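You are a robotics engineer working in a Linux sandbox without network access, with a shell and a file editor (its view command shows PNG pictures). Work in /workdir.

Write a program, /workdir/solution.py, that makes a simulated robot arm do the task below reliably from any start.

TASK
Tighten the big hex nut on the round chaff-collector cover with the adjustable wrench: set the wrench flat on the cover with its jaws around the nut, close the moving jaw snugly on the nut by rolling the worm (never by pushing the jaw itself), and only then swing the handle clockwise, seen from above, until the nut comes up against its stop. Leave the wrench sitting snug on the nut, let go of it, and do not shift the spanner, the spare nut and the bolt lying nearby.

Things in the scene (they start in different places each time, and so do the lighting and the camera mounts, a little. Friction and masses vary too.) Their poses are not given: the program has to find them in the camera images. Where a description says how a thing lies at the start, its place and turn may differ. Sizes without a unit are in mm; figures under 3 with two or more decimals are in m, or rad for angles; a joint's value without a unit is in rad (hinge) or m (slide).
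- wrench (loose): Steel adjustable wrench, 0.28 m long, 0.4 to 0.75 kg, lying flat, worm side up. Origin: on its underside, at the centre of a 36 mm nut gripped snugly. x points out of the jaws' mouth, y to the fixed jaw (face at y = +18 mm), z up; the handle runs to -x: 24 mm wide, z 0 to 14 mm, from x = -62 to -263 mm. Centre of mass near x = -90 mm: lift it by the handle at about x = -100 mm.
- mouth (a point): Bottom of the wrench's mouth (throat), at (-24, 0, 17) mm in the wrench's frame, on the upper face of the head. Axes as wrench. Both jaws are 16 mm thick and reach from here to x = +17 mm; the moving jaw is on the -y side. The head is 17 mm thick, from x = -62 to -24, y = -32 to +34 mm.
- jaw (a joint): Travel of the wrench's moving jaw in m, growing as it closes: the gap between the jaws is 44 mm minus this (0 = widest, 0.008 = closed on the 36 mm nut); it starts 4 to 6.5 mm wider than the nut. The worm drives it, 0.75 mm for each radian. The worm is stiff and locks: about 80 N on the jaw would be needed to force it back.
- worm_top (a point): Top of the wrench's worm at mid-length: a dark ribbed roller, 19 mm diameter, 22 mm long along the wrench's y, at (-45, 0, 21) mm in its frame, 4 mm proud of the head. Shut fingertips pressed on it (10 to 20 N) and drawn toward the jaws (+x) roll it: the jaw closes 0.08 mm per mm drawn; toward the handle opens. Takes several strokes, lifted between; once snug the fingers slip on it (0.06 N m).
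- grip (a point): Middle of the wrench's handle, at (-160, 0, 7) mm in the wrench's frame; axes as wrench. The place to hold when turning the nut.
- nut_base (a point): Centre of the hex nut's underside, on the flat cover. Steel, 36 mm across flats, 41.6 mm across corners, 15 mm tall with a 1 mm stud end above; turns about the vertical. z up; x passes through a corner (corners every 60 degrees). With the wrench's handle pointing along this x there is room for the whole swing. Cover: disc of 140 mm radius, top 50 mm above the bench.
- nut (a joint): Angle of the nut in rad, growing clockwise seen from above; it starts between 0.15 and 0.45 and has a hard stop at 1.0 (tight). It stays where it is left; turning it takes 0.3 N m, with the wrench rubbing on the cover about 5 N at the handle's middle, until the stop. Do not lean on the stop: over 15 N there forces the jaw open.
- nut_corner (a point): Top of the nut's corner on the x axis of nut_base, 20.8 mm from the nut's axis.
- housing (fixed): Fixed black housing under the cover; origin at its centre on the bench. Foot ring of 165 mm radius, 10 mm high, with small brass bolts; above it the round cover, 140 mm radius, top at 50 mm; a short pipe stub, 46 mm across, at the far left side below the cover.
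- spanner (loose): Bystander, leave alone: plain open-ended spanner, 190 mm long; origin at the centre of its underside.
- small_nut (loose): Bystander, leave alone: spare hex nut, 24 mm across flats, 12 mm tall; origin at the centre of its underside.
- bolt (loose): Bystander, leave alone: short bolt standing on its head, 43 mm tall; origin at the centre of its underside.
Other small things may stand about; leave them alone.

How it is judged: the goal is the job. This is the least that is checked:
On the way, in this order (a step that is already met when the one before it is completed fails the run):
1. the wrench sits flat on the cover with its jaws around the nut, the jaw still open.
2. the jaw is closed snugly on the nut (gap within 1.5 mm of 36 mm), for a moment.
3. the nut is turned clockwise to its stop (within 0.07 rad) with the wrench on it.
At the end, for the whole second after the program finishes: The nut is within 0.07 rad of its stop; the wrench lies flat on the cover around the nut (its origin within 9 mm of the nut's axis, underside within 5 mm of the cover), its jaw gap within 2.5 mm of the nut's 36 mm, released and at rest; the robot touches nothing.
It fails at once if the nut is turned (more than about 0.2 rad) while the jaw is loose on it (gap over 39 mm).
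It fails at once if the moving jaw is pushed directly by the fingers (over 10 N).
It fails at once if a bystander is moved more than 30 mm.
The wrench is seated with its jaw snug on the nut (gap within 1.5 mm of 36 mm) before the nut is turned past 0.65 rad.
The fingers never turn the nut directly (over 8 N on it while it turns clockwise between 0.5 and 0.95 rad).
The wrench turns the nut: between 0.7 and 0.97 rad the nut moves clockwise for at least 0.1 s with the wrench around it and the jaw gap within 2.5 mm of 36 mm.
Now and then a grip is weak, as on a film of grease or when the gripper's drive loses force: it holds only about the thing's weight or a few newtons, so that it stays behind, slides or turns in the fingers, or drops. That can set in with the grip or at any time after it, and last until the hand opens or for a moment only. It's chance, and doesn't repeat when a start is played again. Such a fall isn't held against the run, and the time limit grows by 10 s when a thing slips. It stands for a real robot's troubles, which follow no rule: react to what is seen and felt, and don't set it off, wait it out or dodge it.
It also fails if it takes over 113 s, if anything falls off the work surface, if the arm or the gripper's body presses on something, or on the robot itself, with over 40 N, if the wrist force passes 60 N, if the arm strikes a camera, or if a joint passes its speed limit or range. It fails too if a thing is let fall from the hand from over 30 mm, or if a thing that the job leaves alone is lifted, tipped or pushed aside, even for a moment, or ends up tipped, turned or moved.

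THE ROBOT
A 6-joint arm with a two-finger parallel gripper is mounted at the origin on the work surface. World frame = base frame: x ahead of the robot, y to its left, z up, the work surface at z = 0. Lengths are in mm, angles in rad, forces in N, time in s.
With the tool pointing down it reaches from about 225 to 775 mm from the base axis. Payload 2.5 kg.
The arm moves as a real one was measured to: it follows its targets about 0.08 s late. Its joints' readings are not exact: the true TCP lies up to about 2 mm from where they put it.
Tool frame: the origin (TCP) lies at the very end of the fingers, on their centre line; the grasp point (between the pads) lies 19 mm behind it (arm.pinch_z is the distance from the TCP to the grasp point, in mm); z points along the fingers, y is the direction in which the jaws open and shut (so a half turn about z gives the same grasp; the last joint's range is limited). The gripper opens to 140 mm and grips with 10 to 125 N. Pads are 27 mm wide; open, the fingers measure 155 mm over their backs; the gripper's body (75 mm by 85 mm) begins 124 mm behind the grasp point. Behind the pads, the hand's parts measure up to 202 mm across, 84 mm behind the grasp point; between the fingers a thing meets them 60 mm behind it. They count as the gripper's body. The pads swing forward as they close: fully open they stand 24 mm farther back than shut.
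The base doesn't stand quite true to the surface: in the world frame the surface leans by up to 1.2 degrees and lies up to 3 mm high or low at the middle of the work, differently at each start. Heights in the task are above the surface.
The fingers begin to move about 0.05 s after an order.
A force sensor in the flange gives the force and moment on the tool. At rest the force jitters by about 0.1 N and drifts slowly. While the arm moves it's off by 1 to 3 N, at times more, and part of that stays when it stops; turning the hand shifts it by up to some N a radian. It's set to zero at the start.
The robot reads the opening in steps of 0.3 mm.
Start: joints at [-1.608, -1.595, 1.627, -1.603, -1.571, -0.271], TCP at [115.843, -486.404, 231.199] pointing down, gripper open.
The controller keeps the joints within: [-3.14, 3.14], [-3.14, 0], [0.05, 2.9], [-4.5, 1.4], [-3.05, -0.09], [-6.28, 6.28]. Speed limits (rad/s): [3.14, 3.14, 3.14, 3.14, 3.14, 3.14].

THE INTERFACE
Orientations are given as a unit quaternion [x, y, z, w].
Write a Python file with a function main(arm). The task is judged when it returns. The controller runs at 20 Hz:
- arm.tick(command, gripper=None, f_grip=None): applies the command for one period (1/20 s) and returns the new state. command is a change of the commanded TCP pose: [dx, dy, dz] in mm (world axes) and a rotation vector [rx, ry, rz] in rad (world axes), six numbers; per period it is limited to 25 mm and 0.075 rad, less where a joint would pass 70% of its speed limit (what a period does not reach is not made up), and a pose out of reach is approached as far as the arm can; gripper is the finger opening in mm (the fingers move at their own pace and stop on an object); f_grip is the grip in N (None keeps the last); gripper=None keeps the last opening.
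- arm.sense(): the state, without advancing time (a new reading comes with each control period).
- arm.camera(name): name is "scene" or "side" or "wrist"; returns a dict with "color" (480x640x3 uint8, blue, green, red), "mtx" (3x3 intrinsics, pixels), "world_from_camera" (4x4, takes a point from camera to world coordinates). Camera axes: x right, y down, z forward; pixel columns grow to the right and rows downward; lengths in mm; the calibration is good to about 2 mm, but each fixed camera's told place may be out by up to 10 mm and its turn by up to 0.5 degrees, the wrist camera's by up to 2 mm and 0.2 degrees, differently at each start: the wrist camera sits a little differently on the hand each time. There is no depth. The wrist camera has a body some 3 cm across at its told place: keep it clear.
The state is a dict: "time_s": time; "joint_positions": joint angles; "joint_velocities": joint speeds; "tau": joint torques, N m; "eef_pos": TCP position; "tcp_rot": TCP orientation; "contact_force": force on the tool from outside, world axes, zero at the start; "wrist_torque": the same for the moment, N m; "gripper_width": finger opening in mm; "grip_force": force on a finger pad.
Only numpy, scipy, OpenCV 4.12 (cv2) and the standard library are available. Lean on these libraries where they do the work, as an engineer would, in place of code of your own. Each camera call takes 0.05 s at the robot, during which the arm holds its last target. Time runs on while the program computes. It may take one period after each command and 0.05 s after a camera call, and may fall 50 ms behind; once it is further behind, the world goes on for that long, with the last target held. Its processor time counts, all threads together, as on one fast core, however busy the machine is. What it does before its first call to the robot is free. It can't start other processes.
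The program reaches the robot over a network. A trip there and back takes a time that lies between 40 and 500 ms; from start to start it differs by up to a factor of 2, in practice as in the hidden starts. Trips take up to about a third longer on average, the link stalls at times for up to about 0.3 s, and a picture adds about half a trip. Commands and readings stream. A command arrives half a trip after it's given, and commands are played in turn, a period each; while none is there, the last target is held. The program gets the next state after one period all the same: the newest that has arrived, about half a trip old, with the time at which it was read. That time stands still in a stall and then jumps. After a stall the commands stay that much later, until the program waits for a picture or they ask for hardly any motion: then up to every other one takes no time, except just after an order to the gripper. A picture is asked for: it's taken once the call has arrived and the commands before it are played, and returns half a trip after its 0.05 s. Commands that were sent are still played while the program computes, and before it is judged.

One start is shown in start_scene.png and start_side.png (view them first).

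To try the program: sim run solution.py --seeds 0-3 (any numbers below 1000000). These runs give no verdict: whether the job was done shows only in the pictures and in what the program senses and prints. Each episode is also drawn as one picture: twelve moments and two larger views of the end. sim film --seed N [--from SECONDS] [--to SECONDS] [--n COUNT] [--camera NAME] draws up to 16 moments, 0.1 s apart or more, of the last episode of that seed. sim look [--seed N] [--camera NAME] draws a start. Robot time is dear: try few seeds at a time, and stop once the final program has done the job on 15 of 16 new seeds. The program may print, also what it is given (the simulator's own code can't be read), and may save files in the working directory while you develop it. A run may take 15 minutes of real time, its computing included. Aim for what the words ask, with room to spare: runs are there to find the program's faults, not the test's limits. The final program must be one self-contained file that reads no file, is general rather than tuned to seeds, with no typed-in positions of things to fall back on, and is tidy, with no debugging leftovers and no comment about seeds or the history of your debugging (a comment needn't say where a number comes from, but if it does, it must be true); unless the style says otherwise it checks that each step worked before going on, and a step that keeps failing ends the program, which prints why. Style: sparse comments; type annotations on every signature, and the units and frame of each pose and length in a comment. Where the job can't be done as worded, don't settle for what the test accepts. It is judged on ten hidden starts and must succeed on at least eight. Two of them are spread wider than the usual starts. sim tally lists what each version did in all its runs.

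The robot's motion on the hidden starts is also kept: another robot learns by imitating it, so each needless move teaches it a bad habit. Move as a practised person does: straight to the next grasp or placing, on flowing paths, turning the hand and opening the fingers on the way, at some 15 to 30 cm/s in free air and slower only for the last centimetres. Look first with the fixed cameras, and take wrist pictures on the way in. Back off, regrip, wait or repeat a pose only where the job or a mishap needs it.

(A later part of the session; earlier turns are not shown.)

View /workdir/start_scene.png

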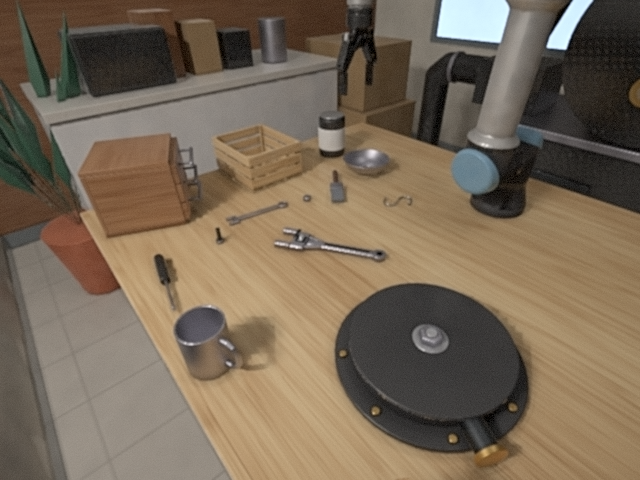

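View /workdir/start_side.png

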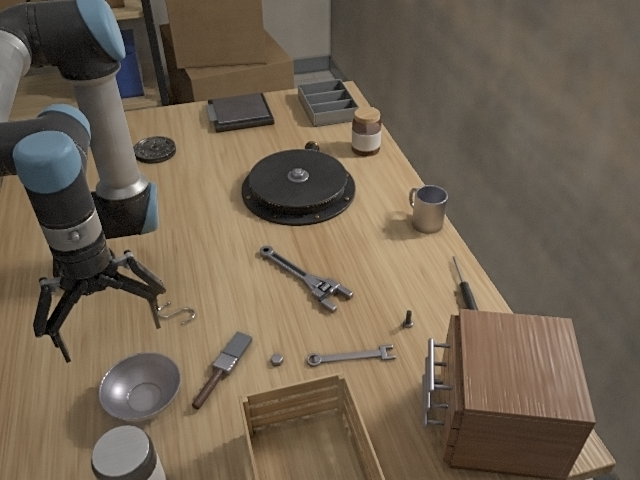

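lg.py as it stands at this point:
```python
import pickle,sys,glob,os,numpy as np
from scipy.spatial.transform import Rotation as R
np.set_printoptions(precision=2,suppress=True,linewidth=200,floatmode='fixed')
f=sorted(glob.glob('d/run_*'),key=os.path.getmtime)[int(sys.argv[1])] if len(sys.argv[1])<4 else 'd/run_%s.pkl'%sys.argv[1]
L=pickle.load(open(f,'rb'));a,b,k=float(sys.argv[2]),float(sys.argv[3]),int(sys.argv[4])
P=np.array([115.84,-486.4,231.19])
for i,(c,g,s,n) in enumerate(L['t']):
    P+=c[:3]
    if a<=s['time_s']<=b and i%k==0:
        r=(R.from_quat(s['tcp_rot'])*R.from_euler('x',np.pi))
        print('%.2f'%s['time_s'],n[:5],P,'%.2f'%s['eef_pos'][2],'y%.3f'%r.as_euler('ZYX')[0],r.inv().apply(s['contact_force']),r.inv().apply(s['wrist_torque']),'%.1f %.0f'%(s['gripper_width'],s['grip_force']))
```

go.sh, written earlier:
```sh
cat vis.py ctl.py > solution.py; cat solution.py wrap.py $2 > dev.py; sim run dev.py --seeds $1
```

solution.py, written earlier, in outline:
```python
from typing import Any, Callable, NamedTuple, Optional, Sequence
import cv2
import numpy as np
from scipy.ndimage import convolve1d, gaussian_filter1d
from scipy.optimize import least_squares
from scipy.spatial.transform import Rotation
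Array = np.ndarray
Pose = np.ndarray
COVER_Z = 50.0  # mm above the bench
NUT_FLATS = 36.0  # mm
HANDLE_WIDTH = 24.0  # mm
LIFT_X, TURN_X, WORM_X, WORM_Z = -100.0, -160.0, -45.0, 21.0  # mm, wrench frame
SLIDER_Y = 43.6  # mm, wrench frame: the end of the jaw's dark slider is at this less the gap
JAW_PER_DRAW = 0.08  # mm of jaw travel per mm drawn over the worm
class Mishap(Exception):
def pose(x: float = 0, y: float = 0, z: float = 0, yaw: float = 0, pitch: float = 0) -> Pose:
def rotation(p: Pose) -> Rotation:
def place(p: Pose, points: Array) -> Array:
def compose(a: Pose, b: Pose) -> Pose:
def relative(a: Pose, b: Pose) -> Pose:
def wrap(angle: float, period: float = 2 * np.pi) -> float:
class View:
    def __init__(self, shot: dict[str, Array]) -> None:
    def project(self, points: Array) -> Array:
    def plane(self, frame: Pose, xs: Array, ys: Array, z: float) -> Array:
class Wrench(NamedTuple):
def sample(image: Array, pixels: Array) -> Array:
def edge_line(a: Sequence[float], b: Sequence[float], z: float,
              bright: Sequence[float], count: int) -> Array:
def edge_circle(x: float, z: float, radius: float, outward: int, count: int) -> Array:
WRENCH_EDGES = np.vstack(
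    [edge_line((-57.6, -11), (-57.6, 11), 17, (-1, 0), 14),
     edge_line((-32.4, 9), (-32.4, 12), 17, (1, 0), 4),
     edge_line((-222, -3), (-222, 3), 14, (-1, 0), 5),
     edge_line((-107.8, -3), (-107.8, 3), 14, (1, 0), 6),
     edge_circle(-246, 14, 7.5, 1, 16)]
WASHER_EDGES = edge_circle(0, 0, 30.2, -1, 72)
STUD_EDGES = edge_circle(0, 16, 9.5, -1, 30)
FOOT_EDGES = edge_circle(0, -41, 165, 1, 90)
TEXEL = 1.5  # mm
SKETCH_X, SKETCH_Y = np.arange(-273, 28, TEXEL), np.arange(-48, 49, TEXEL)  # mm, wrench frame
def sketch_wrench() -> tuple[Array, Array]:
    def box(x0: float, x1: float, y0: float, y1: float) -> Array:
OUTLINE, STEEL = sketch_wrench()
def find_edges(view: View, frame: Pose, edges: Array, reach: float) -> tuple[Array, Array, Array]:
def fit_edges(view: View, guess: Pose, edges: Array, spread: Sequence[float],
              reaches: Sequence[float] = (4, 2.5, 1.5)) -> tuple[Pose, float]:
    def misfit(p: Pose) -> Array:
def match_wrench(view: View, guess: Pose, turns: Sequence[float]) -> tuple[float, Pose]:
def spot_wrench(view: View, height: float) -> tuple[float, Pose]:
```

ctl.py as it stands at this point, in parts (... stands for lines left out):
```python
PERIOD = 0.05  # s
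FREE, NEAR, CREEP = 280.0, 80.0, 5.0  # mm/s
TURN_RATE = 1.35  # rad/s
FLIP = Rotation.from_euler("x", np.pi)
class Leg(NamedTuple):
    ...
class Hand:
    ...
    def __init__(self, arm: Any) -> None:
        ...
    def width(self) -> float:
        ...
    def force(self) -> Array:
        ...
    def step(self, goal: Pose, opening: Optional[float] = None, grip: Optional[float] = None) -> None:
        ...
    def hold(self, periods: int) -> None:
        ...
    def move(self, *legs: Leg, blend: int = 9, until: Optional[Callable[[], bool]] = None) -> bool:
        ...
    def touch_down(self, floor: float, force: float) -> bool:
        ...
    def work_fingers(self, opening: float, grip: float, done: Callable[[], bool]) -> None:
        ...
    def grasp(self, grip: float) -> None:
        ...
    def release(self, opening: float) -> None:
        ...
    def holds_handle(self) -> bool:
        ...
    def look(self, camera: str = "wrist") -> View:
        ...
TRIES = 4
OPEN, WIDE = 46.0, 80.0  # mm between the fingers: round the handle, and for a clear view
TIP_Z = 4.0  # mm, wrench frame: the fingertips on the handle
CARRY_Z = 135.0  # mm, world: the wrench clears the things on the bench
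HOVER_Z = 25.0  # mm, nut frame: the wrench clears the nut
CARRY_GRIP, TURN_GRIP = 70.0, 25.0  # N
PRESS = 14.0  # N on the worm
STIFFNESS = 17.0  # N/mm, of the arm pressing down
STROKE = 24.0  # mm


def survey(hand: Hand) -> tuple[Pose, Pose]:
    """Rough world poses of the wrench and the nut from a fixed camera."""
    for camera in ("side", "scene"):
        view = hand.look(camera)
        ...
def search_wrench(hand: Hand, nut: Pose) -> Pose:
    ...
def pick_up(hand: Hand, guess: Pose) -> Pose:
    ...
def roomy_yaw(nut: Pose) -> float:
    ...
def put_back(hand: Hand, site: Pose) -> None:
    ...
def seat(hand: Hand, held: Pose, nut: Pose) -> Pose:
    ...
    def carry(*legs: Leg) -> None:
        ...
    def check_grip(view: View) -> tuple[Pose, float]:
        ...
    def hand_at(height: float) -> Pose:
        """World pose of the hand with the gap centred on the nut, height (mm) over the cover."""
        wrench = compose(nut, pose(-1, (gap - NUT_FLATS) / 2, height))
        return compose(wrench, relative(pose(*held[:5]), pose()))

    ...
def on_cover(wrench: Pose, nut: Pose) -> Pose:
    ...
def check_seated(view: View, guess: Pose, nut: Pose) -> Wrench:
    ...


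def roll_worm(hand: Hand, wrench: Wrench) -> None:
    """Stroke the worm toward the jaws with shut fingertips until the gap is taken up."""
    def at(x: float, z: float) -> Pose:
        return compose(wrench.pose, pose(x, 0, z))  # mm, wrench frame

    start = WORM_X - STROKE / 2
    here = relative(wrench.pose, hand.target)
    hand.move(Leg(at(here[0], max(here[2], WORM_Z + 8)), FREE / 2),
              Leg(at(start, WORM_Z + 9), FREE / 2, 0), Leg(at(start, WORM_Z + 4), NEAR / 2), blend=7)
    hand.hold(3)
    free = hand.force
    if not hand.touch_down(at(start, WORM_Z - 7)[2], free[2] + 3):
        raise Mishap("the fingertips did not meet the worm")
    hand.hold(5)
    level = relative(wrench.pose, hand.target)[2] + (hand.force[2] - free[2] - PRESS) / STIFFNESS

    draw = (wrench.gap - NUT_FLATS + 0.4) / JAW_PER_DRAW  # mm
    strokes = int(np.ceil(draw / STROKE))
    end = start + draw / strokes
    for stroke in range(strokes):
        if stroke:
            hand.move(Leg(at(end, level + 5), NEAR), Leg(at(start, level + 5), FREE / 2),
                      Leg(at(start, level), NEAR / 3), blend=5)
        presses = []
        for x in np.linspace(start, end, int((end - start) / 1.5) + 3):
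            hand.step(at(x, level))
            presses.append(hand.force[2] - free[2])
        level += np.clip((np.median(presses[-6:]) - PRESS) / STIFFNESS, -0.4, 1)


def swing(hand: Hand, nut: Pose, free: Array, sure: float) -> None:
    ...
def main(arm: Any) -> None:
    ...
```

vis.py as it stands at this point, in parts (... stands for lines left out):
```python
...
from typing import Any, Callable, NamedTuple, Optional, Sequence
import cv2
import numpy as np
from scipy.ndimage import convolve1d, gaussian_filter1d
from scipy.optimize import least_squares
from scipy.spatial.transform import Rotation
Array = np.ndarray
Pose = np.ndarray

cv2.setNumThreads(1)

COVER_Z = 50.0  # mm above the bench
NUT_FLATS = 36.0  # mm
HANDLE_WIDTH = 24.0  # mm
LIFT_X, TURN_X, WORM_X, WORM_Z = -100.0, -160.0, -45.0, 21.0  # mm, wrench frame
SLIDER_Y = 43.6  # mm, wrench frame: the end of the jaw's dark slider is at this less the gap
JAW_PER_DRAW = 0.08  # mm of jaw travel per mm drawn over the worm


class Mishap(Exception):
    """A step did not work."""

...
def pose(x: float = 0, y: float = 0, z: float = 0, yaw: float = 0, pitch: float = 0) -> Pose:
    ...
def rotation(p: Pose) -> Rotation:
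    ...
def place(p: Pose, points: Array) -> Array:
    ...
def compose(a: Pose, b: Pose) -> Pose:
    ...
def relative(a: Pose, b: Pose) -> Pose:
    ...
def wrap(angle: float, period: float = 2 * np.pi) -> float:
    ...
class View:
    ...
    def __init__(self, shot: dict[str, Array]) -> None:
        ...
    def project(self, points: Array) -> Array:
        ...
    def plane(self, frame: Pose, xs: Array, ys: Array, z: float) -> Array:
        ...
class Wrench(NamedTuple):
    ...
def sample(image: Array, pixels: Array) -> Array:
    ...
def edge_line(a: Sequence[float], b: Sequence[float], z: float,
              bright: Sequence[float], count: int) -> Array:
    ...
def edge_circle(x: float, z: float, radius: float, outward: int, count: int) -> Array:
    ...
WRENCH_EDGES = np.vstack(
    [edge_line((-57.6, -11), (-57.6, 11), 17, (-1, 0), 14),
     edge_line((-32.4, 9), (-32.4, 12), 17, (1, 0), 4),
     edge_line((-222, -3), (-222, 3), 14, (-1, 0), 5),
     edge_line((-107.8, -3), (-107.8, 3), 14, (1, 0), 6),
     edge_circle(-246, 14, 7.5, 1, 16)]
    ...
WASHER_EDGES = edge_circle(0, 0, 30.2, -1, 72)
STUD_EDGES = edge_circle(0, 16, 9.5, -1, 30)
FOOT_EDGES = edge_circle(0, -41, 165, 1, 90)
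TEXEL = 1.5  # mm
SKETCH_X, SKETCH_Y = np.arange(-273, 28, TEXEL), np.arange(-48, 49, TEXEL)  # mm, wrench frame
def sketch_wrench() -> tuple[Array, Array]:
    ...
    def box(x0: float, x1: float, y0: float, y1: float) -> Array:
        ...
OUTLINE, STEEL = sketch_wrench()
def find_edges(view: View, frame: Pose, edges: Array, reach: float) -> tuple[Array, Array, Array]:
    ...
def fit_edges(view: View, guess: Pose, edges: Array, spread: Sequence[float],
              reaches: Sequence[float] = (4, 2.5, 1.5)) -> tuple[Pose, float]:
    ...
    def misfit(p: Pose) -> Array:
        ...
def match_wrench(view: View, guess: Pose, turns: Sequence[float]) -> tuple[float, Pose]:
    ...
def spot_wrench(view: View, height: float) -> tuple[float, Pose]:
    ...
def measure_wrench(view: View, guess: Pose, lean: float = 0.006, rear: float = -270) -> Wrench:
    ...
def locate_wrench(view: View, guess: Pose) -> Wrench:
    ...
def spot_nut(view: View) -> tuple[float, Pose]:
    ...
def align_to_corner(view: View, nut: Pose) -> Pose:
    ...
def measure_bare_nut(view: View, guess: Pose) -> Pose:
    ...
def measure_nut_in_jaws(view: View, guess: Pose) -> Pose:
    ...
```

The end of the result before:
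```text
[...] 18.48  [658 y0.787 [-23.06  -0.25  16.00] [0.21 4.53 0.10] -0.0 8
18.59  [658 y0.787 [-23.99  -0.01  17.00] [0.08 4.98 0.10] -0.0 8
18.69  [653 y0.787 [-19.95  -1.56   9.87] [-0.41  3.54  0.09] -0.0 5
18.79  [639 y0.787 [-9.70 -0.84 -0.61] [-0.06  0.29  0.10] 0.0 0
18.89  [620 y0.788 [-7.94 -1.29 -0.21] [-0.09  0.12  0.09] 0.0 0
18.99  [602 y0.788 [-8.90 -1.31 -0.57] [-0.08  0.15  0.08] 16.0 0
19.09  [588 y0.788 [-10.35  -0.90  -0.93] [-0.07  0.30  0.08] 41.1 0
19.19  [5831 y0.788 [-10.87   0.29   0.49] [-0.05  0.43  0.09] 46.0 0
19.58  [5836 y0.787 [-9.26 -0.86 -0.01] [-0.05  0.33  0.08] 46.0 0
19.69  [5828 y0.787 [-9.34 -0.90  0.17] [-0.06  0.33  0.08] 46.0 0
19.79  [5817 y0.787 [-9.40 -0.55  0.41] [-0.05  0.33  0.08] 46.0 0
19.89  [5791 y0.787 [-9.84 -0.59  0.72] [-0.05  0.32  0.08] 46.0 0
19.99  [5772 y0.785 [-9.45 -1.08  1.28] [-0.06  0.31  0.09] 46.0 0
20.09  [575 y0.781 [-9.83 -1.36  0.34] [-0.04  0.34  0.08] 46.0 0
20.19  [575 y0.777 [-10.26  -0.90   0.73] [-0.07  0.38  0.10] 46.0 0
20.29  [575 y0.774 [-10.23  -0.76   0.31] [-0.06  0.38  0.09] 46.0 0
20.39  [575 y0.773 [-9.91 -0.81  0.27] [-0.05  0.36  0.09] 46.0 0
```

```bash
cd /workdir; cat > rv.py <<'E'
from solution import *
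import pickle,sys,glob,os
f=sorted(glob.glob('d/run_*'),key=os.path.getmtime)[int(sys.argv[1])] if len(sys.argv[1])<4 else 'd/run_%s.pkl'%sys.argv[1]
L=pickle.load(open(f,'rb'));im=[]
for a in sys.argv[2:]:
    c=L['pics'][int(a)][2];v=View(c)
    s=[x[2] for x in L['t'] if x[2]['time_s']>L['pics'][int(a)][1]+.25] or [L['t'][-1][2]];s=s[0]
    h=np.r_[s['eef_pos'],(Rotation.from_quat(s['tcp_rot'])*FLIP).as_euler('ZYX')];h[2]=52
    g=max([match_wrench(v,compose(h,pose(x)),[-.02,0,.02]) for x in(60,100,140)],key=lambda r:r[0])[1];w=measure_wrench(v,g,rear=-190);print(w)
    xs,ys=np.arange(-65,35,.125),np.arange(45,-45,-.125)
    o=cv2.remap(c['color'],v.plane(w.pose,xs,ys,15).astype('f4'),None,cv2.INTER_CUBIC)
    for y in(18,-18,18-w.gap): o[int((45-y)*8),::6]=(0,0,255)
    im.append(o)
cv2.imwrite('m1.png',np.hstack(im))
E
python3 rv.py -1 4 5
```

View /workdir/m1.png

```text
Wrench(pose=array([6.84591779e+02, 2.00595510e+02, 5.21557530e+01, 7.89182687e-01,
       1.65019354e-02, 1.48746972e-02]), gap=np.float64(41.749585968367015), support=0.9848484848484849)
Wrench(pose=array([ 6.89652639e+02,  2.02171798e+02,  5.43656223e+01,  7.72840379e-01,
       -4.44175685e-03,  1.42242648e-02]), gap=np.float64(37.44733107935159), support=1.0)
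```

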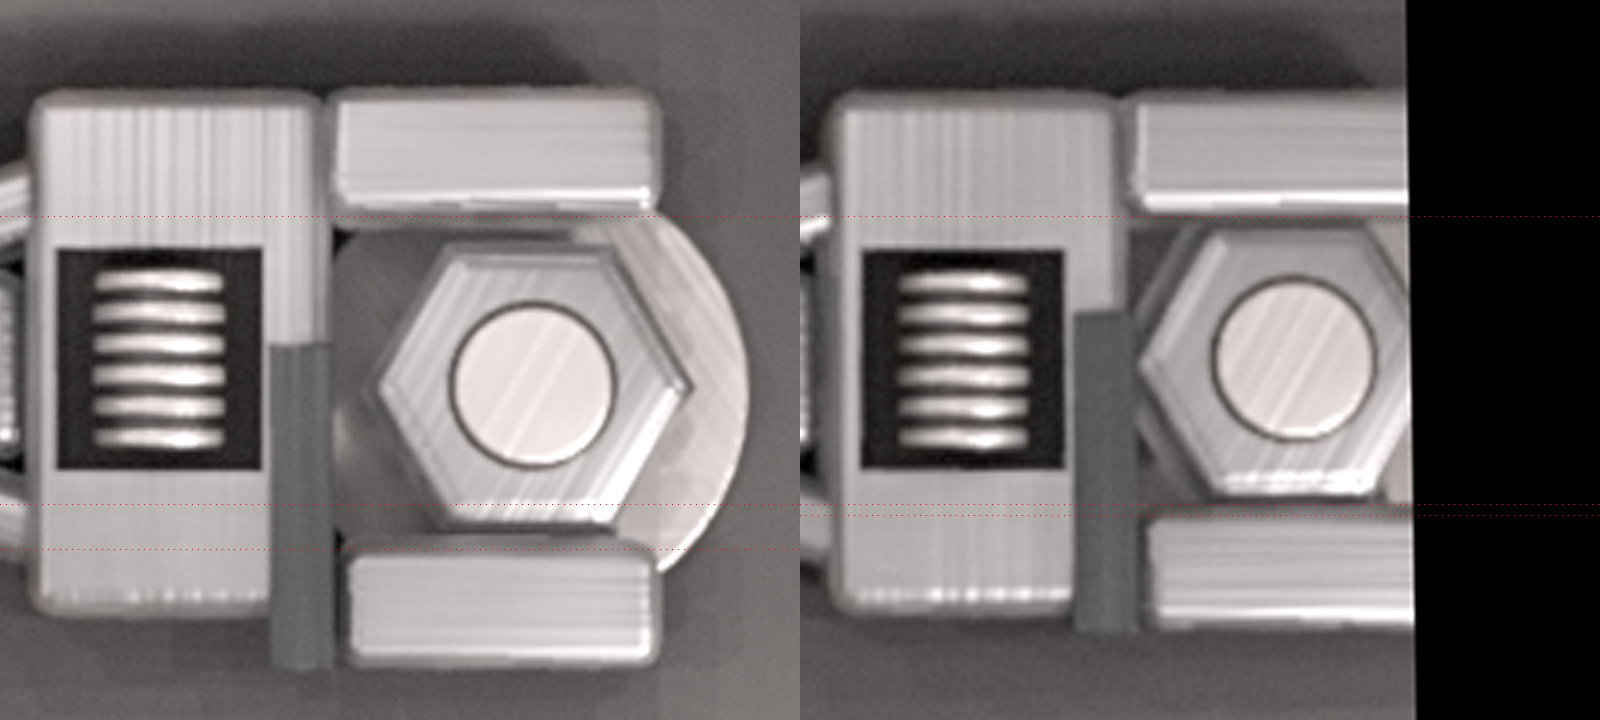

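```bash
cd /workdir; sed -i 's/SLIDER_Y = 43.6/SLIDER_Y = 42.1/' vis.py; python3 - <<'E'
s=open('ctl.py').read()
s=s.replace("pose(-1, (gap","pose(0.5, (gap").replace("STROKE = 24.0","STROKE = 22.0")
s=s.replace("    start = WORM_X - STROKE / 2\n","    start = WORM_X - STROKE / 2 + 2.5  # drawing slides the wrench up to the nut\n")
a=s.index("    draw = (wrench.gap");b=s.index("def swing")
s=s[:a]+'''    strokes = (wrench.gap - NUT_FLATS) / JAW_PER_DRAW / (STROKE - 3)  # some 3 mm is lost in flex
    drags = []  # N
    for stroke in range(int(np.ceil(strokes + 0.3))):
        if stroke:
            hand.move(Leg(at(start + STROKE, level + 5), NEAR), Leg(at(start, level + 5), FREE / 2),
                      Leg(at(start, level), NEAR / 3), blend=5)
        presses = []  # N
        for share in np.linspace(0, 1, 16):
            hand.step(at(start + share * STROKE, level))
            if share > 0.5:  # readings lag: earlier ones are from before the draw
                drag, _, press = rotation(hand.target).inv().apply(hand.force - free) * [-1, 1, 1]
                presses.append(press)
                drags.append(drag)
                if stroke + share > 0.8 * strokes and min(drags[-2:]) > np.median(drags) + 4:
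                    return
        level += np.clip((np.median(presses) - PRESS) / STIFFNESS, -0.3, 1)


'''+s[b:]
open('ctl.py','w').write(s)
E
sed -i "s/n\[:5\],P,/n[:5],'%.2f'%P[2],/" lg.py; bash go.sh 0;python3 lg.py -1 13 70 2
```

```text
seed 0: ran (36.48 s, 0.13 s of it while the program computed)
  peaks (forces smoothed over 0.04 s; joint_speed as a share of its limit): {'wrist_N': 23.91, 'joint_speed': 0.48}
  printed:
      0.0 p0 survey (array([585.191, -19.273,   0.   ,   1.507,   0.   ,   0.   ]), array([688., 202.,  50.,   0.,   0.,   0.]))
      2.9 p1 locate_wrench Wrench(pose=array([585.267, -24.087,   1.044,   1.547,   0.003,  -0.   ]), gap=40.59739841237422, support=1.0)
      4.8 p1 pick_up [99.989  0.    -4.26   0.     0.003  0.   ]
      6.6 p2 measure_wrench Wrench(pose=array([766.996, 136.467, 132.033,   0.639,  -0.022,   0.002]), gap=40.32882693011367, support=0.9166666666666666)
      6.6 p2 measure_bare_nut [686.737 198.008  55.139   0.784  -0.004   0.015]
      7.9 p3 measure_wrench Wrench(pose=array([686.954, 199.634,  81.286,   0.777,  -0.011,   0.018]), gap=40.17706120584167, support=0.9333333333333333)
      7.9 p3 measure_nut_in_jaws [688.109 199.121  55.139   0.784  -0.004   0.015]
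     10.1 p3 seat rel [ 0.48   2.019 -0.749 -0.     0.     0.003] w 19.6
     10.4 p4 measure_wrench Wrench(pose=array([686.76 , 201.347,  54.714,   0.787,  -0.006,   0.015]), gap=40.22970571427036, support=0.9848484848484849)
     10.4 p4 check_seated rel [0.614 2.523 0.004]
     18.3 p4 roll_worm None
     19.2 p5 measure_wrench Wrench(pose=array([689.625, 202.179,  54.394,   0.778,  -0.004,   0.015]), gap=36.063413992951645, support=1.0)
     19.2 p5 check_seated rel [ 3.229  1.085 -0.005]
    swing 1.101499999999997
     33.4 p5 swing None
     34.8 p6 measure_wrench Wrench(pose=array([693.031, 202.212,  54.494,  -0.295,   0.012,   0.01 ]), gap=40.06392447221502, support=1.0)
     34.8 p6 check_seated rel [ 5.666 -1.294 -1.079]
    d/run_1871141.pkl
seed 0 drawn, picture: /workdir/pics/film_6_0.png
1 run
13.08 roll_ 74.20 75.38 y0.787 [-10.55  -0.57   3.25] [0.09 0.54 0.09] -0.0 1
13.18 roll_ 74.20 75.24 y0.787 [-11.57   0.35   6.76] [0.32 0.83 0.10] -0.0 3
13.28 roll_ 74.20 75.09 y0.787 [-12.48   0.46   9.83] [0.43 0.96 0.12] -0.0 5
13.38 roll_ 73.95 75.12 y0.787 [-12.32   0.58   9.55] [0.44 0.96 0.11] -0.0 5
13.48 roll_ 73.96 75.11 y0.787 [-12.35   0.74   9.51] [0.43 0.96 0.11] -0.0 5
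13.58 roll_ 73.97 75.05 y0.787 [-13.65   0.45  11.47] [0.37 1.29 0.10] -0.0 6
13.68 roll_ 73.99 75.07 y0.787 [-13.13  -0.77  10.41] [-0.01  1.24  0.11] 0.0 5
13.78 roll_ 74.00 75.05 y0.787 [-17.15   0.04  12.76] [0.20 2.59 0.10] 0.0 6
13.88 roll_ 74.01 75.07 y0.787 [-17.50   0.11  12.37] [0.14 2.61 0.10] 0.0 6
13.98 roll_ 74.02 75.10 y0.787 [-17.59  -0.02  13.08] [0.04 2.67 0.10] 0.0 6
14.08 roll_ 74.04 75.08 y0.787 [-17.33  -0.40  12.82] [-0.03  2.70  0.10] 0.0 6
14.18 roll_ 74.25 75.09 y0.787 [-17.40  -0.89  12.56] [-0.13  2.75  0.10] 0.0 6
14.28 roll_ 76.50 75.15 y0.787 [-17.59  -1.27  12.16] [-0.21  2.78  0.10] 0.0 6
14.38 roll_ 78.73 75.22 y0.787 [-17.07  -2.08   9.87] [-0.46  2.67  0.10] 0.0 5
14.48 roll_ 78.78 76.07 y0.787 [-9.87 -0.62 -0.39] [-0.03  0.28  0.09] 0.0 0
14.58 roll_ 77.51 78.18 y0.787 [-8.72 -0.90 -0.59] [-0.07  0.22  0.08] 0.0 0
14.68 roll_ 75.22 78.80 y0.787 [-10.25  -0.41   0.06] [-0.06  0.41  0.09] 0.0 0
14.78 roll_ 73.97 77.99 y0.787 [-10.57  -0.74   0.65] [-0.07  0.47  0.09] 0.0 0
14.88 roll_ 73.86 76.01 y0.787 [-10.46  -1.06  -0.15] [-0.07  0.37  0.09] 0.0 0
14.98 roll_ 73.87 74.96 y0.787 [-13.87   1.86  12.54] [0.80 1.51 0.12] -0.0 6
15.07 roll_ 73.89 74.97 y0.787 [-15.03   2.06  13.10] [0.89 1.84 0.13] -0.0 6
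15.18 roll_ 73.90 75.04 y0.787 [-17.01   2.71  13.72] [1.03 2.55 0.13] -0.0 7
15.28 roll_ 73.91 75.00 y0.787 [-17.11   2.09  13.67] [0.95 2.58 0.12] -0.0 7
15.38 roll_ 73.92 75.05 y0.787 [-17.86   1.76  13.56] [0.87 2.64 0.12] -0.0 7
15.48 roll_ 73.94 75.07 y0.787 [-17.74   2.14  13.95] [0.79 2.68 0.10] -0.0 7
15.58 roll_ 73.95 75.06 y0.787 [-17.66   0.48  13.37] [0.53 2.75 0.09] 0.0 7
15.68 roll_ 74.16 75.06 y0.787 [-16.87  -0.24  13.04] [0.26 2.79 0.09] 0.0 7
15.78 roll_ 76.44 75.16 y0.787 [-17.10  -0.59  12.80] [-0.01  2.86  0.09] 0.0 7
15.88 roll_ 78.69 75.18 y0.787 [-17.12  -1.41  10.63] [-0.33  2.77  0.10] 0.0 5
15.97 roll_ 78.75 75.94 y0.787 [-9.55 -0.16 -0.63] [-0.03  0.26  0.09] 0.0 0
16.07 roll_ 77.48 78.00 y0.787 [-8.89 -1.04  0.34] [-0.06  0.21  0.09] 0.0 0
16.18 roll_ 75.18 78.78 y0.787 [-10.46  -1.16   0.41] [-0.07  0.41  0.08] 0.0 0
16.28 roll_ 73.93 77.96 y0.787 [-10.94  -0.71   0.03] [-0.05  0.47  0.09] 0.0 0
16.38 roll_ 73.83 75.98 y0.787 [-10.60  -0.57   0.14] [-0.07  0.37  0.09] 0.0 0
16.48 roll_ 73.84 74.96 y0.787 [-13.75   1.59  12.72] [0.82 1.53 0.12] -0.0 6
16.58 roll_ 73.85 74.98 y0.787 [-14.13   1.98  13.08] [0.88 1.67 0.12] -0.0 7
16.68 roll_ 73.87 74.98 y0.787 [-17.31   3.01  13.87] [1.06 2.55 0.13] -0.0 7
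16.78 roll_ 73.88 74.99 y0.787 [-17.39   1.73  13.49] [0.77 2.60 0.12] -0.0 7
16.88 roll_ 73.89 75.05 y0.787 [-17.25  -0.02  13.79] [0.40 2.67 0.09] 0.0 7
16.98 roll_ 73.90 75.06 y0.787 [-17.46  -0.66  13.45] [0.05 2.75 0.09] 0.0 7
17.08 roll_ 73.92 75.08 y0.787 [-17.83  -1.21  13.94] [-0.18  2.88  0.08] 0.0 7
17.18 roll_ 74.13 75.10 y0.787 [-19.01  -1.16  13.25] [-0.31  3.28  0.09] 0.0 7
17.28 roll_ 76.41 75.08 y0.787 [-20.00  -1.93  13.72] [-0.47  3.70  0.10] 0.0 7
17.38 roll_ 78.67 75.12 y0.786 [-20.71  -2.90  13.13] [-0.65  3.99  0.10] 0.0 7
17.48 roll_ 78.73 75.74 y0.787 [-10.37  -0.96  -1.05] [-0.04  0.32  0.09] 0.0 0
17.58 roll_ 77.46 77.64 y0.787 [-9.23 -0.60 -0.60] [-0.06  0.24  0.09] 0.0 0
17.68 roll_ 75.16 78.71 y0.787 [-9.77  0.25  0.11] [-0.05  0.32  0.09] 0.0 0
17.78 roll_ 73.91 78.29 y0.787 [-10.61  -0.54   0.37] [-0.05  0.45  0.09] 0.0 0
17.88 roll_ 73.81 76.50 y0.787 [-9.90 -0.64 -0.08] [-0.06  0.39  0.09] 0.0 0
17.98 roll_ 73.82 74.97 y0.787 [-13.58   1.80  12.25] [0.80 1.46 0.12] -0.0 6
18.08 roll_ 73.84 74.94 y0.787 [-14.51   2.11  13.84] [1.01 1.81 0.12] -0.0 7
18.18 roll_ 73.85 74.90 y0.787 [-21.75   3.72  16.69] [1.54 3.99 0.15] -0.0 8
18.28 roll_ 73.86 74.97 y0.787 [-22.17   3.19  16.60] [1.44 4.32 0.13] -0.0 8
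18.38  74.01 74.99 y0.787 [-23.45   3.30  17.92] [1.40 4.84 0.13] -0.0 9
18.48  76.16 74.98 y0.787 [-25.40   3.05  17.77] [1.34 5.33 0.12] -0.0 9
18.58  81.81 75.01 y0.787 [-25.82   3.05  18.04] [1.24 5.67 0.10] -0.0 9
18.68  88.62 75.60 y0.787 [-11.11  -0.44   0.48] [-0.08  0.55  0.09] -0.0 0
18.78  94.75 78.75 y0.787 [-9.37 -0.52 -0.31] [-0.06  0.27  0.09] -0.0 0
18.88  100.67 85.01 y0.788 [-7.74 -0.75 -0.15] [-0.08  0.15  0.08] 2.3 0
18.98  106.01 91.54 y0.788 [-9.08 -1.03 -0.71] [-0.06  0.23  0.09] 26.4 0
19.08  108.97 97.67 y0.787 [-10.27  -0.27  -1.10] [-0.07  0.33  0.09] 45.6 0
19.18  109.56 103.50 y0.787 [-11.48  -0.22   0.67] [-0.06  0.45  0.09] 46.0 0
19.58  108.93 109.63 y0.787 [-9.41 -0.88 -0.14] [-0.07  0.34  0.08] 46.0 0
19.69  105.31 109.58 y0.787 [-9.44 -0.93  0.07] [-0.06  0.32  0.09] 46.0 0
19.79  97.25 109.14 y0.787 [-9.56 -0.56  0.39] [-0.05  0.32  0.09] 46.0 0
19.89  86.47 106.39 y0.786 [-10.10  -0.56   0.89] [-0.06  0.32  0.09] 46.0 0
19.99  76.43 99.53 y0.785 [-9.47 -1.11  1.13] [-0.05  0.32  0.09] 46.0 0
20.09  68.45 89.31 y0.782 [-9.95 -1.39  0.03] [-0.05  0.36  0.09] 46.0 0
20.19  62.75 78.94 y0.780 [-10.33  -0.90   0.52] [-0.06  0.39  0.08] 46.0 0
20.29  59.55 70.39 y0.779 [-10.25  -0.76   0.24] [-0.06  0.38  0.10] 46.0 0
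20.39  58.57 64.06 y0.778 [-9.97 -0.84  0.36] [-0.06  0.36  0.09] 46.0 0
20.49  58.51 60.24 y0.778 [-10.28  -0.73  -0.33] [-0.06  0.35  0.09] 46.0 0
20.59  58.51 58.69 y0.778 [-9.73 -1.22  0.08] [-0.06  0.34  0.08] 46.0 0
20.69  58.51 58.47 y0.778 [-9.79 -1.09  0.42] [-0.07  0.34  0.08] 38.1 0
20.79  58.51 58.67 y0.778 [-11.00   0.48   2.44] [0.49 0.65 0.10] 22.5 26
20.89  58.51 58.67 y0.778 [-11.01   0.44   3.15] [0.40 0.66 0.10] 22.5 26
20.99 swing 58.55 58.66 y0.778 [-10.83   0.56   3.08] [0.40 0.64 0.10] 22.5 26
21.09 swing 58.62 58.67 y0.778 [-10.66  -0.01   2.86] [0.29 0.60 0.10] 22.5 26
21.19 swing 58.70 58.72 y0.773 [-10.16  -2.53   1.38] [-0.51  0.43  0.23] 22.5 25
21.29 swing 58.77 58.70 y0.758 [-9.40 -2.25 -0.03] [-0.57  0.28  0.31] 22.5 25
21.38 swing 58.84 58.77 y0.735 [-9.46 -2.59 -0.47] [-0.57  0.14  0.28] 22.5 25
21.49 swing 58.90 58.73 y0.703 [-9.35 -2.48 -1.87] [-0.55  0.05  0.27] 22.5 25
21.59 swing 58.94 58.82 y0.674 [-8.56 -2.88 -2.12] [-0.54 -0.07  0.26] 22.5 25
21.69 swing 58.99 58.88 y0.643 [-8.51 -3.10 -1.28] [-0.72 -0.16  0.19] 22.5 25
21.79 swing 59.04 58.97 y0.613 [-7.50 -3.02 -1.31] [-0.69 -0.22  0.19] 22.5 25
21.89 swing 59.09 59.00 y0.584 [-8.05 -4.30 -1.69] [-0.72 -0.24  0.20] 22.5 25
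21.99 swing 59.14 59.05 y0.554 [-7.73 -3.88 -1.13] [-0.68 -0.26  0.21] 22.5 25
22.09 swing 59.19 59.13 y0.523 [-7.62 -4.13 -1.28] [-0.68 -0.27  0.21] 22.5 25
22.19 swing 59.25 59.13 y0.494 [-6.99 -3.58 -1.95] [-0.65 -0.28  0.21] 22.5 25
22.29 swing 59.29 59.24 y0.464 [-7.08 -3.90 -1.42] [-0.65 -0.30  0.23] 22.5 25
22.39 swing 59.34 59.29 y0.434 [-7.09 -3.51 -1.70] [-0.63 -0.30  0.24] 22.5 25
22.49 swing 59.39 59.30 y0.403 [-7.41 -3.97 -1.52] [-0.61 -0.30  0.25] 22.5 25
22.59 swing 59.44 59.41 y0.374 [-7.42 -3.93 -0.72] [-0.61 -0.28  0.26] 22.5 25
22.69 swing 59.46 59.42 y0.344 [-6.84 -4.28 -0.75] [-0.59 -0.29  0.26] 22.5 25
22.79 swing 59.47 59.50 y0.315 [-6.21 -3.91 -1.33] [-0.56 -0.33  0.24] 22.5 25
22.88 swing 59.46 59.51 y0.297 [-6.03 -3.58 -1.05] [-0.54 -0.33  0.23] 22.5 25
22.98 swing 59.46 59.55 y0.286 [-6.98 -4.32 -0.84] [-0.57 -0.26  0.26] 22.5 25
23.09 swing 59.46 59.54 y0.279 [-7.07 -4.69 -0.13] [-0.56 -0.12  0.28] 22.5 25
23.19 swing 59.47 59.56 y0.273 [-7.72 -4.12 -0.11] [-0.55 -0.02  0.28] 22.5 25
23.29 swing 59.48 59.57 y0.267 [-7.38 -3.96  0.39] [-0.54  0.05  0.29] 22.5 25
23.39 swing 59.49 59.58 y0.261 [-7.67 -4.15  0.34] [-0.54  0.10  0.29] 22.5 26
23.49 swing 59.50 59.58 y0.255 [-7.29 -3.80  0.66] [-0.53  0.11  0.30] 22.5 26
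23.59 swing 59.51 59.59 y0.249 [-7.01 -4.74  0.73] [-0.56  0.14  0.29] 22.5 26
23.69 swing 59.53 59.59 y0.243 [-8.57 -4.65  0.93] [-0.55  0.18  0.29] 22.5 26
23.79 swing 59.54 59.62 y0.237 [-7.62 -4.32  0.81] [-0.55  0.20  0.30] 22.5 26
23.89 swing 59.56 59.65 y0.231 [-7.65 -4.49  0.37] [-0.55  0.20  0.30] 22.5 26
23.99 swing 59.57 59.64 y0.224 [-7.80 -4.37  0.32] [-0.56  0.21  0.30] 22.5 26
24.09 swing 59.58 59.65 y0.219 [-7.50 -4.50  0.16] [-0.56  0.19  0.31] 22.5 26
24.19 swing 59.59 59.67 y0.213 [-7.63 -4.58  0.65] [-0.55  0.22  0.30] 22.5 26
24.29 swing 59.60 59.66 y0.207 [-7.48 -4.81  0.60] [-0.56  0.25  0.30] 22.5 26
24.39 swing 59.62 59.68 y0.201 [-7.84 -4.54  0.94] [-0.54  0.26  0.30] 22.5 26
24.49 swing 59.64 59.70 y0.195 [-8.01 -4.52  0.73] [-0.53  0.28  0.31] 22.5 26
24.59 swing 59.65 59.70 y0.189 [-7.56 -4.04  1.37] [-0.51  0.28  0.30] 22.5 26
24.69 swing 59.67 59.69 y0.183 [-8.09 -3.97  0.71] [-0.52  0.28  0.31] 22.5 26
24.79 swing 59.69 59.71 y0.177 [-8.20 -4.30  0.65] [-0.50  0.27  0.32] 22.5 26
24.89 swing 59.70 59.74 y0.171 [-7.73 -4.17  0.20] [-0.51  0.26  0.31] 22.5 26
24.99 swing 59.71 59.73 y0.165 [-7.70 -4.81  0.27] [-0.51  0.23  0.31] 22.5 26
25.09 swing 59.72 59.75 y0.159 [-7.61 -5.06  0.14] [-0.79  0.31  0.33] 22.5 26
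25.19 swing 59.73 59.76 y0.153 [-7.78 -7.23  0.29] [-1.44  0.38  0.39] 22.5 26
25.28 swing 59.74 59.76 y0.147 [-7.88 -8.87  0.64] [-1.90  0.36  0.43] 22.5 26
25.39 swing 59.75 59.77 y0.140 [-7.64 -9.67  0.51] [-2.23  0.37  0.45] 22.5 26
25.49 swing 59.76 59.78 y0.134 [-7.10 -9.22  0.57] [-2.19  0.30  0.46] 22.5 26
25.59 swing 59.77 59.77 y0.128 [ -6.80 -10.62   0.22] [-2.51  0.16  0.47] 22.5 26
25.69 swing 59.78 59.83 y0.122 [ -7.20 -10.65   0.39] [-2.57  0.10  0.48] 22.5 26
25.79 swing 59.80 59.81 y0.116 [ -7.44 -10.88   0.54] [-2.67  0.26  0.48] 22.5 26
25.89 swing 59.81 59.81 y0.110 [ -7.46 -10.52   0.62] [-2.61  0.28  0.48] 22.5 26
25.99 swing 59.82 59.83 y0.104 [ -7.44 -10.54   0.71] [-2.50  0.22  0.47] 22.5 26
26.09 swing 59.84 59.86 y0.098 [ -6.81 -11.71   0.39] [-2.76  0.11  0.49] 22.5 26
26.19 swing 59.85 59.86 y0.092 [ -7.19 -11.30  -0.13] [-2.73  0.13  0.50] 22.5 27
26.29 swing 59.85 59.87 y0.086 [ -7.31 -11.21  -0.01] [-2.76  0.28  0.50] 22.5 27
26.39 swing 59.86 59.90 y0.080 [ -6.91 -11.83   0.44] [-2.78  0.19  0.50] 22.5 27
26.49 swing 59.87 59.87 y0.074 [ -7.11 -11.56   0.78] [-2.85  0.23  0.51] 22.5 27
26.59 swing 59.89 59.89 y0.068 [ -7.84 -11.63   1.12] [-2.79  0.36  0.51] 22.5 27
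26.69 swing 59.90 59.91 y0.062 [ -6.94 -11.46   0.33] [-2.86  0.18  0.52] 22.5 27
26.79 swing 59.91 59.90 y0.056 [ -7.24 -11.44   0.38] [-2.78  0.25  0.50] 22.5 27
26.88 swing 59.92 59.92 y0.051 [ -7.67 -11.14   0.82] [-2.65  0.34  0.52] 22.5 27
26.92 swing 59.94 59.95 y0.049 [ -6.88 -11.18   0.40] [-2.69  0.20  0.51] 22.5 27
26.92 swing 59.94 59.95 y0.049 [ -6.88 -11.18   0.40] [-2.69  0.20  0.51] 22.5 27
27.19 swing 59.95 59.95 y0.037 [ -6.72 -11.04   0.61] [-2.66  0.20  0.51] 22.5 27
27.29 swing 59.96 59.98 y0.035 [ -5.97 -10.90  -0.22] [-2.62  0.06  0.52] 22.5 27
27.38 swing 59.96 59.97 y0.030 [ -6.48 -10.55   0.27] [-2.50  0.15  0.51] 22.5 27
27.49 swing 59.98 59.97 y0.026 [ -6.31 -10.86   0.95] [-2.67  0.14  0.53] 22.5 27
27.59 swing 59.99 59.99 y0.021 [ -6.56 -10.40   0.85] [-2.57  0.15  0.53] 22.5 27
27.69 swing 60.01 59.98 y0.015 [ -6.64 -10.80   0.32] [-2.59  0.20  0.53] 22.5 27
27.79 swing 60.02 60.00 y0.009 [ -6.21 -10.83   0.33] [-2.62  0.01  0.53] 22.5 27
27.89 swing 60.03 60.02 y0.003 [ -6.35 -10.51   0.49] [-2.47  0.08  0.55] 22.5 27
27.99 swing 60.04 60.03 y-0.003 [ -6.82 -10.19   0.75] [-2.37  0.20  0.53] 22.5 27
28.09 swing 60.05 60.02 y-0.009 [ -6.06 -10.73   0.44] [-2.54  0.09  0.52] 22.5 27
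28.19 swing 60.06 60.03 y-0.015 [-6.31 -9.70  0.40] [-2.16  0.06  0.51] 22.5 27
28.29 swing 60.07 60.05 y-0.021 [ -6.19 -10.05   0.54] [-2.39  0.04  0.55] 22.5 27
28.39 swing 60.08 60.02 y-0.027 [-6.04 -9.77  0.69] [-2.24  0.13  0.53] 22.5 27
28.49 swing 60.10 60.05 y-0.033 [ -5.65 -10.35   0.23] [-2.26  0.02  0.54] 22.5 27
28.59 swing 60.11 60.05 y-0.039 [ -6.38 -10.16   0.63] [-2.31  0.23  0.53] 22.5 27
28.69 swing 60.12 60.11 y-0.045 [-6.38 -9.31  1.02] [-2.14  0.27  0.52] 22.5 27
28.79 swing 60.14 60.10 y-0.051 [-6.01 -9.81  0.77] [-2.26  0.08  0.53] 22.5 27
28.89 swing 60.15 60.10 y-0.057 [-5.44 -9.29  0.19] [-1.97 -0.10  0.53] 22.5 27
28.99 swing 60.16 60.10 y-0.063 [-5.78 -9.92  0.97] [-2.22  0.12  0.54] 22.5 27
29.08 swing 60.17 60.13 y-0.069 [-6.76 -9.82  1.44] [-2.21  0.37  0.53] 22.5 27
29.19 swing 60.19 60.11 y-0.075 [ -6.93 -10.01   1.47] [-2.12  0.43  0.53] 22.5 27
29.29 swing 60.21 60.13 y-0.081 [-6.23 -9.79  0.66] [-2.11  0.22  0.54] 22.5 27
29.39 swing 60.22 60.18 y-0.087 [-5.75 -9.22 -0.15] [-2.04 -0.03  0.54] 22.5 27
29.49 swing 60.23 60.15 y-0.093 [-5.84 -7.31  0.02] [-1.47  0.06  0.51] 22.5 27
29.59 swing 60.23 60.17 y-0.099 [-6.93 -8.79  0.73] [-1.93  0.27  0.53] 22.5 27
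29.69 swing 60.24 60.22 y-0.105 [-5.34 -9.04 -0.28] [-1.94  0.02  0.55] 22.5 27
29.79 swing 60.25 60.18 y-0.111 [-6.75 -8.44  1.02] [-1.96  0.34  0.55] 22.5 28
29.89 swing 60.26 60.19 y-0.117 [-5.82 -8.70  0.41] [-1.95  0.12  0.56] 22.5 28
29.99 swing 60.28 60.22 y-0.123 [-5.90 -8.11  0.54] [-1.80  0.17  0.56] 22.5 28
30.09 swing 60.29 60.22 y-0.129 [-5.22 -7.66  0.13] [-1.41 -0.01  0.53] 22.5 27
30.15 swing 60.30 60.24 y-0.132 [-5.80 -8.07  0.81] [-1.58  0.10  0.53] 22.5 27
30.15 swing 60.31 60.24 y-0.132 [-5.80 -8.07  0.81] [-1.58  0.10  0.53] 22.5 27
30.39 swing 60.32 60.23 y-0.147 [-7.10 -7.64  1.47] [-1.55  0.75  0.52] 22.5 28
30.49 swing 60.34 60.25 y-0.150 [-7.27 -8.30  2.16] [-1.77  0.80  0.52] 22.5 28
30.59 swing 60.37 60.23 y-0.155 [-6.52 -8.33  1.44] [-1.74  0.58  0.53] 22.5 28
30.69 swing 60.38 60.27 y-0.161 [-6.26 -8.36  1.01] [-1.71  0.30  0.54] 22.5 28
30.78 swing 60.40 60.26 y-0.167 [-6.21 -6.02  0.64] [-1.10  0.34  0.50] 22.5 27
30.89 swing 60.41 60.30 y-0.173 [-7.01 -8.24  1.59] [-1.60  0.56  0.54] 22.5 28
30.99 swing 60.43 60.28 y-0.179 [-5.90 -8.08  0.64] [-1.56  0.24  0.54] 22.5 28
31.09 swing 60.44 60.29 y-0.185 [-5.98 -7.54  0.34] [-1.37  0.33  0.53] 22.5 28
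31.18 swing 60.45 60.34 y-0.191 [-6.59 -7.54  1.03] [-1.45  0.56  0.54] 22.5 28
31.29 swing 60.46 60.31 y-0.197 [-6.68 -6.90  0.31] [-1.30  0.59  0.54] 22.5 28
31.39 swing 60.47 60.31 y-0.203 [-7.00 -6.79  0.87] [-1.20  0.64  0.53] 22.5 28
31.49 swing 60.48 60.34 y-0.209 [-7.08 -7.35  1.17] [-1.30  0.66  0.53] 22.5 28
31.59 swing 60.50 60.33 y-0.215 [-7.83 -6.77  1.37] [-1.16  0.91  0.53] 22.5 28
31.69 swing 60.52 60.35 y-0.221 [-7.01 -6.38  0.67] [-1.16  0.69  0.53] 22.5 28
31.79 swing 60.53 60.38 y-0.227 [-6.05 -6.50  0.24] [-1.14  0.41  0.54] 22.5 28
31.89 swing 60.54 60.38 y-0.233 [-6.66 -5.70  0.43] [-0.82  0.66  0.50] 22.5 27
31.99 swing 60.55 60.40 y-0.239 [-6.34 -6.55  0.45] [-1.10  0.62  0.53] 22.5 28
32.09 swing 60.56 60.36 y-0.245 [-6.53 -6.05  0.18] [-0.96  0.62  0.53] 22.5 28
32.19 swing 60.57 60.39 y-0.251 [-7.38 -6.55  1.12] [-1.08  0.86  0.53] 22.5 28
32.29 swing 60.58 60.42 y-0.257 [-7.23 -6.06  0.85] [-0.94  0.90  0.53] 22.5 28
32.39 swing 60.59 60.43 y-0.263 [-6.75 -5.85  0.75] [-0.97  0.68  0.54] 22.5 28
32.49 swing 60.60 60.44 y-0.269 [-6.42 -4.49 -0.26] [-0.53  0.57  0.53] 22.5 28
32.59 swing 60.60 60.45 y-0.275 [-6.66 -6.03  0.48] [-0.72  0.71  0.51] 22.5 28
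32.69 swing 60.61 60.46 y-0.281 [-6.52 -3.98 -0.08] [-0.22  0.57  0.50] 22.5 27
32.79 swing 60.61 60.48 y-0.287 [-7.13 -5.28  1.01] [-0.55  0.77  0.52] 22.5 27
32.89 swing 60.63 60.47 y-0.293 [-6.41 -5.30  0.25] [-0.59  0.60  0.54] 22.5 28
32.99 swing 60.63 60.49 y-0.299 [-5.68 -5.23 -0.21] [-0.59  0.37  0.54] 22.5 28
33.09 swing 60.63 60.52 y-0.305 [-6.28 -2.55 -0.31] [0.10 0.63 0.48] 22.5 27
33.19 swing 60.63 60.50 y-0.311 [-6.37 -4.14  0.81] [-0.39  0.83  0.52] 22.5 27
33.29 swing 60.63 60.52 y-0.317 [-6.25 -3.20 -0.18] [-0.15  0.65  0.49] 22.5 27
33.39 swing 60.63 60.52 y-0.322 [-6.74 -4.13  0.78] [-0.45  0.78  0.52] 22.5 28
33.49  60.63 60.52 y-0.322 [-6.50 -4.33  0.58] [-0.46  0.77  0.53] 22.5 28
33.59  60.63 60.52 y-0.323 [-6.46 -4.16  0.58] [-0.45  0.76  0.53] 22.5 28
33.69  60.63 60.52 y-0.322 [-5.28 -3.78 -1.12] [-0.22  0.21  0.03] 25.4 0
33.79  60.70 60.64 y-0.323 [-4.70 -3.52  0.19] [-0.14  0.13  0.03] 45.6 0
33.89  61.72 60.64 y-0.323 [-4.64 -3.46  0.14] [-0.15  0.13  0.04] 46.0 0
33.99  65.05 60.65 y-0.323 [-4.53 -3.53 -0.05] [-0.15  0.12  0.04] 46.0 0
34.09  70.85 61.16 y-0.323 [-4.55 -3.31 -0.05] [-0.13  0.13  0.03] 46.0 0
34.19  79.92 63.45 y-0.323 [-4.75 -3.70 -0.89] [-0.15  0.14  0.03] 46.0 0
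34.29  94.61 68.20 y-0.323 [-4.83 -3.36 -0.74] [-0.13  0.14  0.03] 46.0 0
34.39  114.87 75.75 y-0.323 [-5.65 -3.94 -1.41] [-0.15  0.20  0.02] 46.0 0
34.49  136.23 87.95 y-0.323 [-5.13 -3.26 -1.02] [-0.14  0.22  0.04] 46.0 0
34.58  151.92 104.34 y-0.323 [-5.21 -3.98 -1.47] [-0.11  0.18  0.04] 46.0 0
34.69  158.95 127.36 y-0.323 [-4.87 -3.87  0.50] [-0.13  0.12  0.03] 46.0 0
34.79  160.17 145.94 y-0.323 [-3.99 -2.43  0.98] [-0.14  0.06  0.04] 46.0 0
```

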